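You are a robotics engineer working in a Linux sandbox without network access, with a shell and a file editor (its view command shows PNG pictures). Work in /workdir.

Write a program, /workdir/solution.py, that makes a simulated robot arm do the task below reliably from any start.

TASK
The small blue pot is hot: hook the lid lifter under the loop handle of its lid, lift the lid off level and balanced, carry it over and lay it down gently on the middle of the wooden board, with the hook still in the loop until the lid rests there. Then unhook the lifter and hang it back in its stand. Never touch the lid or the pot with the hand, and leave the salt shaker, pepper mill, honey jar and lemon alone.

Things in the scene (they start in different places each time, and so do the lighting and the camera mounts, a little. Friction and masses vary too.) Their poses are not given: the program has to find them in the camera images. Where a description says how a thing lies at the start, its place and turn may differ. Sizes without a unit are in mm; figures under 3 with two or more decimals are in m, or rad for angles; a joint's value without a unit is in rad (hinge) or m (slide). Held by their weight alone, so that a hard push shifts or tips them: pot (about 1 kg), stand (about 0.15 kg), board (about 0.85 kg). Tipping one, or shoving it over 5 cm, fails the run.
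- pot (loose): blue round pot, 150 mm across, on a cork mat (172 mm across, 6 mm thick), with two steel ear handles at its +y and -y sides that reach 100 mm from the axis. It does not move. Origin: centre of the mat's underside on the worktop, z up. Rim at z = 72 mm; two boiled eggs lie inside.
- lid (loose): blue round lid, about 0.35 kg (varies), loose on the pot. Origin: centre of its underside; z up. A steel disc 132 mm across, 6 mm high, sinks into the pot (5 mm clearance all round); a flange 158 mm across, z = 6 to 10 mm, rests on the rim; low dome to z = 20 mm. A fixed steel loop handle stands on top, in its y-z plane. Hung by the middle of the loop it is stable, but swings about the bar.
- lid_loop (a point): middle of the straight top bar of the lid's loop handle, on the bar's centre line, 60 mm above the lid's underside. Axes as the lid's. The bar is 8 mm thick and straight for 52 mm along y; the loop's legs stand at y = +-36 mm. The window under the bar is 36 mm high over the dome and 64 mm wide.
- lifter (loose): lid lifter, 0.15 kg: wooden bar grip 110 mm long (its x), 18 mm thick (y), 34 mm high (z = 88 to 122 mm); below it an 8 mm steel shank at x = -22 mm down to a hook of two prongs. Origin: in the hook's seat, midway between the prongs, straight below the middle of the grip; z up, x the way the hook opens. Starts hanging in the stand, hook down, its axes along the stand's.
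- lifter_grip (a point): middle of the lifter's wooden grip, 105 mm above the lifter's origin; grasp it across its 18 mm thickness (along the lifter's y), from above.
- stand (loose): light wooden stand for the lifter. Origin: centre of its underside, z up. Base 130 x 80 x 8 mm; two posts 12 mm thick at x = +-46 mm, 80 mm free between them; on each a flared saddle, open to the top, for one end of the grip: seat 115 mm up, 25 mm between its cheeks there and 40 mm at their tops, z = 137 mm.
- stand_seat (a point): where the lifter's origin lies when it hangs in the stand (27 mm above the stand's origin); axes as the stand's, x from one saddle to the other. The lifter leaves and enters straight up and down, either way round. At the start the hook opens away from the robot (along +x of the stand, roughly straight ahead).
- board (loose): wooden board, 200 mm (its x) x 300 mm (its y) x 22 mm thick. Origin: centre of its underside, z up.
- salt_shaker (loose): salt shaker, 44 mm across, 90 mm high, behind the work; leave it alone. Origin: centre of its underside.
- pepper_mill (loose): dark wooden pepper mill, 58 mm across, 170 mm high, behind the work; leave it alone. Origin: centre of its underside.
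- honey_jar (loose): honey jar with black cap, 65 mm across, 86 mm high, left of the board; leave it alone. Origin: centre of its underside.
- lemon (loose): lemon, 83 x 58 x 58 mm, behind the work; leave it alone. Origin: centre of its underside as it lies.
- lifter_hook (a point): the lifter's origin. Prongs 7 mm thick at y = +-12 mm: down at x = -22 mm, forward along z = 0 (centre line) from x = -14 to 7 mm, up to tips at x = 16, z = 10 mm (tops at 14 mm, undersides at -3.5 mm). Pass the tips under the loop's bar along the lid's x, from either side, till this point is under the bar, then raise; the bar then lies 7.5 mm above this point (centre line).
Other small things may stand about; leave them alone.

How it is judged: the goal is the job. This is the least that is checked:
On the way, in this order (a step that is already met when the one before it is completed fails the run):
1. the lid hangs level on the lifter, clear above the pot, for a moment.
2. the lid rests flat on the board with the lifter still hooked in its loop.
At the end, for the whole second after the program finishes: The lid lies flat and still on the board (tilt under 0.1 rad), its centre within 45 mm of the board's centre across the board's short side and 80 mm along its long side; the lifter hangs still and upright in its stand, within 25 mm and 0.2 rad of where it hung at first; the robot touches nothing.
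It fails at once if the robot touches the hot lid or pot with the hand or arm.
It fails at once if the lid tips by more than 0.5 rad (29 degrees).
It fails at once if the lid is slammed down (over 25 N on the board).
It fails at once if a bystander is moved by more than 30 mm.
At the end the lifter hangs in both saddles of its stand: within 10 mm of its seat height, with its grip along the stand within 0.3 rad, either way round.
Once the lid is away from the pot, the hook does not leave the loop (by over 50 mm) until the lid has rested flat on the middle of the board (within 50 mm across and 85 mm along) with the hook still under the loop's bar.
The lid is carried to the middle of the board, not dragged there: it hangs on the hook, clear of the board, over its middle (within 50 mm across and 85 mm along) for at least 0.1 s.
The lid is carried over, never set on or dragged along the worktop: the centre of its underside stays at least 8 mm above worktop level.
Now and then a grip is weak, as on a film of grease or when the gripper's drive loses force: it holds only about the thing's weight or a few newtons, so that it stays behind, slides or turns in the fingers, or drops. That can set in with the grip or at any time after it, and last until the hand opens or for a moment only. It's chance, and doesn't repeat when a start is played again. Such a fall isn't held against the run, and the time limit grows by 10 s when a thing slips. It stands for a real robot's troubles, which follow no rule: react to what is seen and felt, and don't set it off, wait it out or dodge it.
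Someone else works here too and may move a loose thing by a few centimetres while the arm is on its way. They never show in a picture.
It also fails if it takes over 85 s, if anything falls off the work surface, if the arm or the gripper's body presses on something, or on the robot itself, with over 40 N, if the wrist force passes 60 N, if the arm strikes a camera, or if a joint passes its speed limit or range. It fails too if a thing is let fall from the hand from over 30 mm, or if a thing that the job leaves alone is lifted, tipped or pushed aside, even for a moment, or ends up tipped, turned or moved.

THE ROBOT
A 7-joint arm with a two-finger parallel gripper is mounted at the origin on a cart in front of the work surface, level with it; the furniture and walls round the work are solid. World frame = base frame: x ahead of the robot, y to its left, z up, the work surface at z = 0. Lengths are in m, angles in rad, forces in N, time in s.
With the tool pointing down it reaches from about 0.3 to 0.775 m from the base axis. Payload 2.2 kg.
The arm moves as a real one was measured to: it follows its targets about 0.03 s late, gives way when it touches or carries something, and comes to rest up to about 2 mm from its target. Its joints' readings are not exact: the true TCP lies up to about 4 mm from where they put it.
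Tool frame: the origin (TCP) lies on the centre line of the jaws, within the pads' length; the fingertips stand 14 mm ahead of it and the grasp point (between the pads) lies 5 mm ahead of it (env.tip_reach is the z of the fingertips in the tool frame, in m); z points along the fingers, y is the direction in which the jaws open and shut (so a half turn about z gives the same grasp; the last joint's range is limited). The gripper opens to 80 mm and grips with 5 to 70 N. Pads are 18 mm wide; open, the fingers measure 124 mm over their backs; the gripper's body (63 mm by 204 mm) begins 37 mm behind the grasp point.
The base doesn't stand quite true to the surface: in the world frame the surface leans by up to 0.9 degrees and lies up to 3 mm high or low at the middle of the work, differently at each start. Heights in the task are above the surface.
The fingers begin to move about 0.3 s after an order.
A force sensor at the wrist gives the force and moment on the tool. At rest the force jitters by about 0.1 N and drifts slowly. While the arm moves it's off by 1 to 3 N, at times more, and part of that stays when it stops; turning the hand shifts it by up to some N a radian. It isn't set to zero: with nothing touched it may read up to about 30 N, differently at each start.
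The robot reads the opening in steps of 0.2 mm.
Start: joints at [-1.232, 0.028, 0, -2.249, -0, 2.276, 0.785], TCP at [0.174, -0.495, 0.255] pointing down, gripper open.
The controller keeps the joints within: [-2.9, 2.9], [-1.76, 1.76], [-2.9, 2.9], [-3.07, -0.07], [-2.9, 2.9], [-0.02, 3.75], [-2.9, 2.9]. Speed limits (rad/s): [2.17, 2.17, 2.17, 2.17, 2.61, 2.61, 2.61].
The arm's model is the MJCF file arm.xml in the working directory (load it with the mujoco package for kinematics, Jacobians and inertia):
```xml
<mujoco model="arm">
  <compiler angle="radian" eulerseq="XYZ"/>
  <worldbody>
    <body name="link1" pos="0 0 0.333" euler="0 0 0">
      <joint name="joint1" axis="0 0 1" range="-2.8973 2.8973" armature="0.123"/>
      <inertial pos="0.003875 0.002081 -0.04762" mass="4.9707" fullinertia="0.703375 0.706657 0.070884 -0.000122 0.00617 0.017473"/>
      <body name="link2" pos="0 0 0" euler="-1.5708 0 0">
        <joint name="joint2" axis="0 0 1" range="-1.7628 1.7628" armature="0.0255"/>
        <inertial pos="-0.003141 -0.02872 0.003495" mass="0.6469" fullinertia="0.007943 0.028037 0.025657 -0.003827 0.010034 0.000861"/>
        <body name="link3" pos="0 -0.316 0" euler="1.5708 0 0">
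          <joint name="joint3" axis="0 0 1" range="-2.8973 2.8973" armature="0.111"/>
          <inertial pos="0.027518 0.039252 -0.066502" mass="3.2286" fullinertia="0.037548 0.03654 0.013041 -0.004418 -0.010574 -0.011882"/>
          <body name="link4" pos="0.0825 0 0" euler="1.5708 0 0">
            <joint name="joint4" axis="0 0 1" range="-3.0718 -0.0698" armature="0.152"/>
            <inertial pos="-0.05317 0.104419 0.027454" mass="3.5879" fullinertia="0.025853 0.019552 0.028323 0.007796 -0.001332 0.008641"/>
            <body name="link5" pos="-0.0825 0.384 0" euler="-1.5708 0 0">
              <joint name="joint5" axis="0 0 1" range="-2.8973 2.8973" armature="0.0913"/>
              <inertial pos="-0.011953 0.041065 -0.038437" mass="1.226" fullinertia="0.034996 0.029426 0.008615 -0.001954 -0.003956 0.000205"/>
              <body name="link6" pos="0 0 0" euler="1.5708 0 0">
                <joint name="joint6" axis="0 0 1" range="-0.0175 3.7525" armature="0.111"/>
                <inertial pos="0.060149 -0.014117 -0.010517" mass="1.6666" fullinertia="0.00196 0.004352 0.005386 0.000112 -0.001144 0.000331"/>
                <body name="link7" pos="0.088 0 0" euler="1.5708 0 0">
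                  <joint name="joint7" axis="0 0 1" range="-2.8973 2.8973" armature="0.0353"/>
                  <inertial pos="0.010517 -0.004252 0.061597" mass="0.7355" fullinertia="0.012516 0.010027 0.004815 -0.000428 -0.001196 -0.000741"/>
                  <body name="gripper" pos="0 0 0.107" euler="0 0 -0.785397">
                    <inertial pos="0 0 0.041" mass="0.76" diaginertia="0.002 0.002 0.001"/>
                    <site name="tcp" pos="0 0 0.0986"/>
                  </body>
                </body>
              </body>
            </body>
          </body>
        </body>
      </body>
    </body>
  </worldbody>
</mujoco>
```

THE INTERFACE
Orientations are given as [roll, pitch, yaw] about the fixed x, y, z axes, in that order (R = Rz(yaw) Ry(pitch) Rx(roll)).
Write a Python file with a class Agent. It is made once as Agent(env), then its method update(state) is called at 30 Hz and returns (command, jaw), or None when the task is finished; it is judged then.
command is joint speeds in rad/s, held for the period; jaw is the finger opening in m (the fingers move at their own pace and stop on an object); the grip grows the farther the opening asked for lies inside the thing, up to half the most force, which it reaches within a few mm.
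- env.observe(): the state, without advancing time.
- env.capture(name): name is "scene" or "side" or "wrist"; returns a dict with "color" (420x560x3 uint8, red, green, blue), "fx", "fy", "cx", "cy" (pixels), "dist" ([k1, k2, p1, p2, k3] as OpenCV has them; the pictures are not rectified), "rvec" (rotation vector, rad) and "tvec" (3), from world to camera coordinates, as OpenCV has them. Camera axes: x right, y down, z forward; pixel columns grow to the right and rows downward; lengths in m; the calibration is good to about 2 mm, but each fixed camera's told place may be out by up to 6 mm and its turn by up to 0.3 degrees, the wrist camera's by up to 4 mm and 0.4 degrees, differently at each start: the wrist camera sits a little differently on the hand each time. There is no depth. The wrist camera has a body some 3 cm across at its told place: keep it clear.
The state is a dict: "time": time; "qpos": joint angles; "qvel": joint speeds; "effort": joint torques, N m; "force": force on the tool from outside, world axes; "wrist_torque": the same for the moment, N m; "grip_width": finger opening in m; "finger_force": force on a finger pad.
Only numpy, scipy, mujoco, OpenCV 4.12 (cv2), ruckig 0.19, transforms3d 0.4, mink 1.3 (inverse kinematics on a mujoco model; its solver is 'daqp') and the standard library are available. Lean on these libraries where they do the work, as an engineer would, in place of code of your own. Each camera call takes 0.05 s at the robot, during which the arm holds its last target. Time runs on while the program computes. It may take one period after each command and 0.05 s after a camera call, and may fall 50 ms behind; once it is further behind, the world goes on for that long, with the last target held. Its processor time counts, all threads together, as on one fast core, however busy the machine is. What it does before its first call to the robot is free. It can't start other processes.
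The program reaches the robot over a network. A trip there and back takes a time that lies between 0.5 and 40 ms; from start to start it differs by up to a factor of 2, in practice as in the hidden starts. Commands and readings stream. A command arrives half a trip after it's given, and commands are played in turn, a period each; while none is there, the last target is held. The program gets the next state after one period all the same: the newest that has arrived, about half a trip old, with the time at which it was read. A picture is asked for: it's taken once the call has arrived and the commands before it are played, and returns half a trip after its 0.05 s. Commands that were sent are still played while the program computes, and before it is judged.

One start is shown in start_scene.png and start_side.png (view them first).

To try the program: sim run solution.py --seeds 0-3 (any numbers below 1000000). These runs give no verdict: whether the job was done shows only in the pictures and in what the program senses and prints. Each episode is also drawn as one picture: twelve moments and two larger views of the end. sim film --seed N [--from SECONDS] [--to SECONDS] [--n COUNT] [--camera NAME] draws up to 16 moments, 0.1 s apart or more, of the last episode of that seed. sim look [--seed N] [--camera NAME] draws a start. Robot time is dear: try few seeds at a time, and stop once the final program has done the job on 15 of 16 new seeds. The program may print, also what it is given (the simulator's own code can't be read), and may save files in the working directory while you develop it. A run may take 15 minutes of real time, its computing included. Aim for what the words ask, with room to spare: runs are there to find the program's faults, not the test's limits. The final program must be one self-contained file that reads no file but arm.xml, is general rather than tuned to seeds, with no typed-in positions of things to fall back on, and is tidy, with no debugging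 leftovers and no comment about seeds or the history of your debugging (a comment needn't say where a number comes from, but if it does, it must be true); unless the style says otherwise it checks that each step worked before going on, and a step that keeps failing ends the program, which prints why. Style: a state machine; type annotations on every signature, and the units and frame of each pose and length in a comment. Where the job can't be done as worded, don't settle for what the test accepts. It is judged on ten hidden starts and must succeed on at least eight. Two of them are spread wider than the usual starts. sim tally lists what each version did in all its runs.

View /workdir/start_scene.png

View /workdir/start_side.png

```bash
cd /workdir; ls -la; sim --help; sim run --help; sim film --help; sim look --help; nproc; python -V
```

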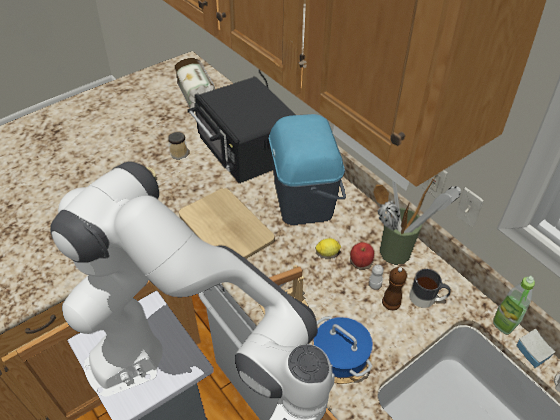

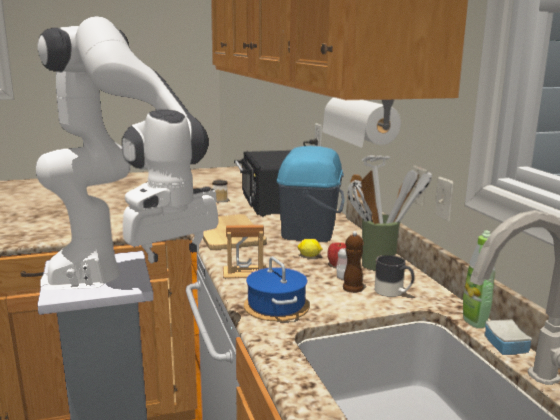

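```text
total 772
drwxr-xr-x  3 agent agent   4096 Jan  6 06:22 .
drwxr-xr-x 23 root  root    4096 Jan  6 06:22 ..
-rw-r--r--  1 agent agent   2541 Jan  1  1970 arm.xml
drwxr-xr-x  2 agent agent   4096 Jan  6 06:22 pics
-rw-r--r--  1 agent agent 398981 Jan  1  1970 start_scene.png
-rw-r--r--  1 agent agent 369343 Jan  1  1970 start_side.png
usage: sim [-h] {run,look,film,tally} ...

positional arguments:
  {run,look,film,tally}

options:
  -h, --help            show this help message and exit
usage: sim run [-h] [--seeds SEEDS] [--film] program

positional arguments:
  program

options:
  -h, --help     show this help message and exit
  --seeds SEEDS
  --film
usage: sim film [-h] [--seed SEED] [--from START] [--to STOP] [--n N]
                [--camera CAMERA]

options:
  -h, --help       show this help message and exit
  --seed SEED
  --from START
  --to STOP
  --n N
  --camera CAMERA
usage: sim look [-h] [--seed SEED] [--camera CAMERA]

options:
  -h, --help       show this help message and exit
  --seed SEED
  --camera CAMERA
4
Python 3.13.15
```

```bash
cd /workdir; for s in 0 1 2 3; do sim look --seed $s; done; sim look --seed 0 --camera wrist; sim look --seed 0 --camera side; ls pics; sim tally
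```

```text
picture: /workdir/pics/look_1.png
picture: /workdir/pics/look_2.png
picture: /workdir/pics/look_3.png
picture: /workdir/pics/look_4.png
picture: /workdir/pics/look_5.png
picture: /workdir/pics/look_6.png
look_1.png
look_2.png
look_3.png
look_4.png
look_5.png
look_6.png
no runs yet
```

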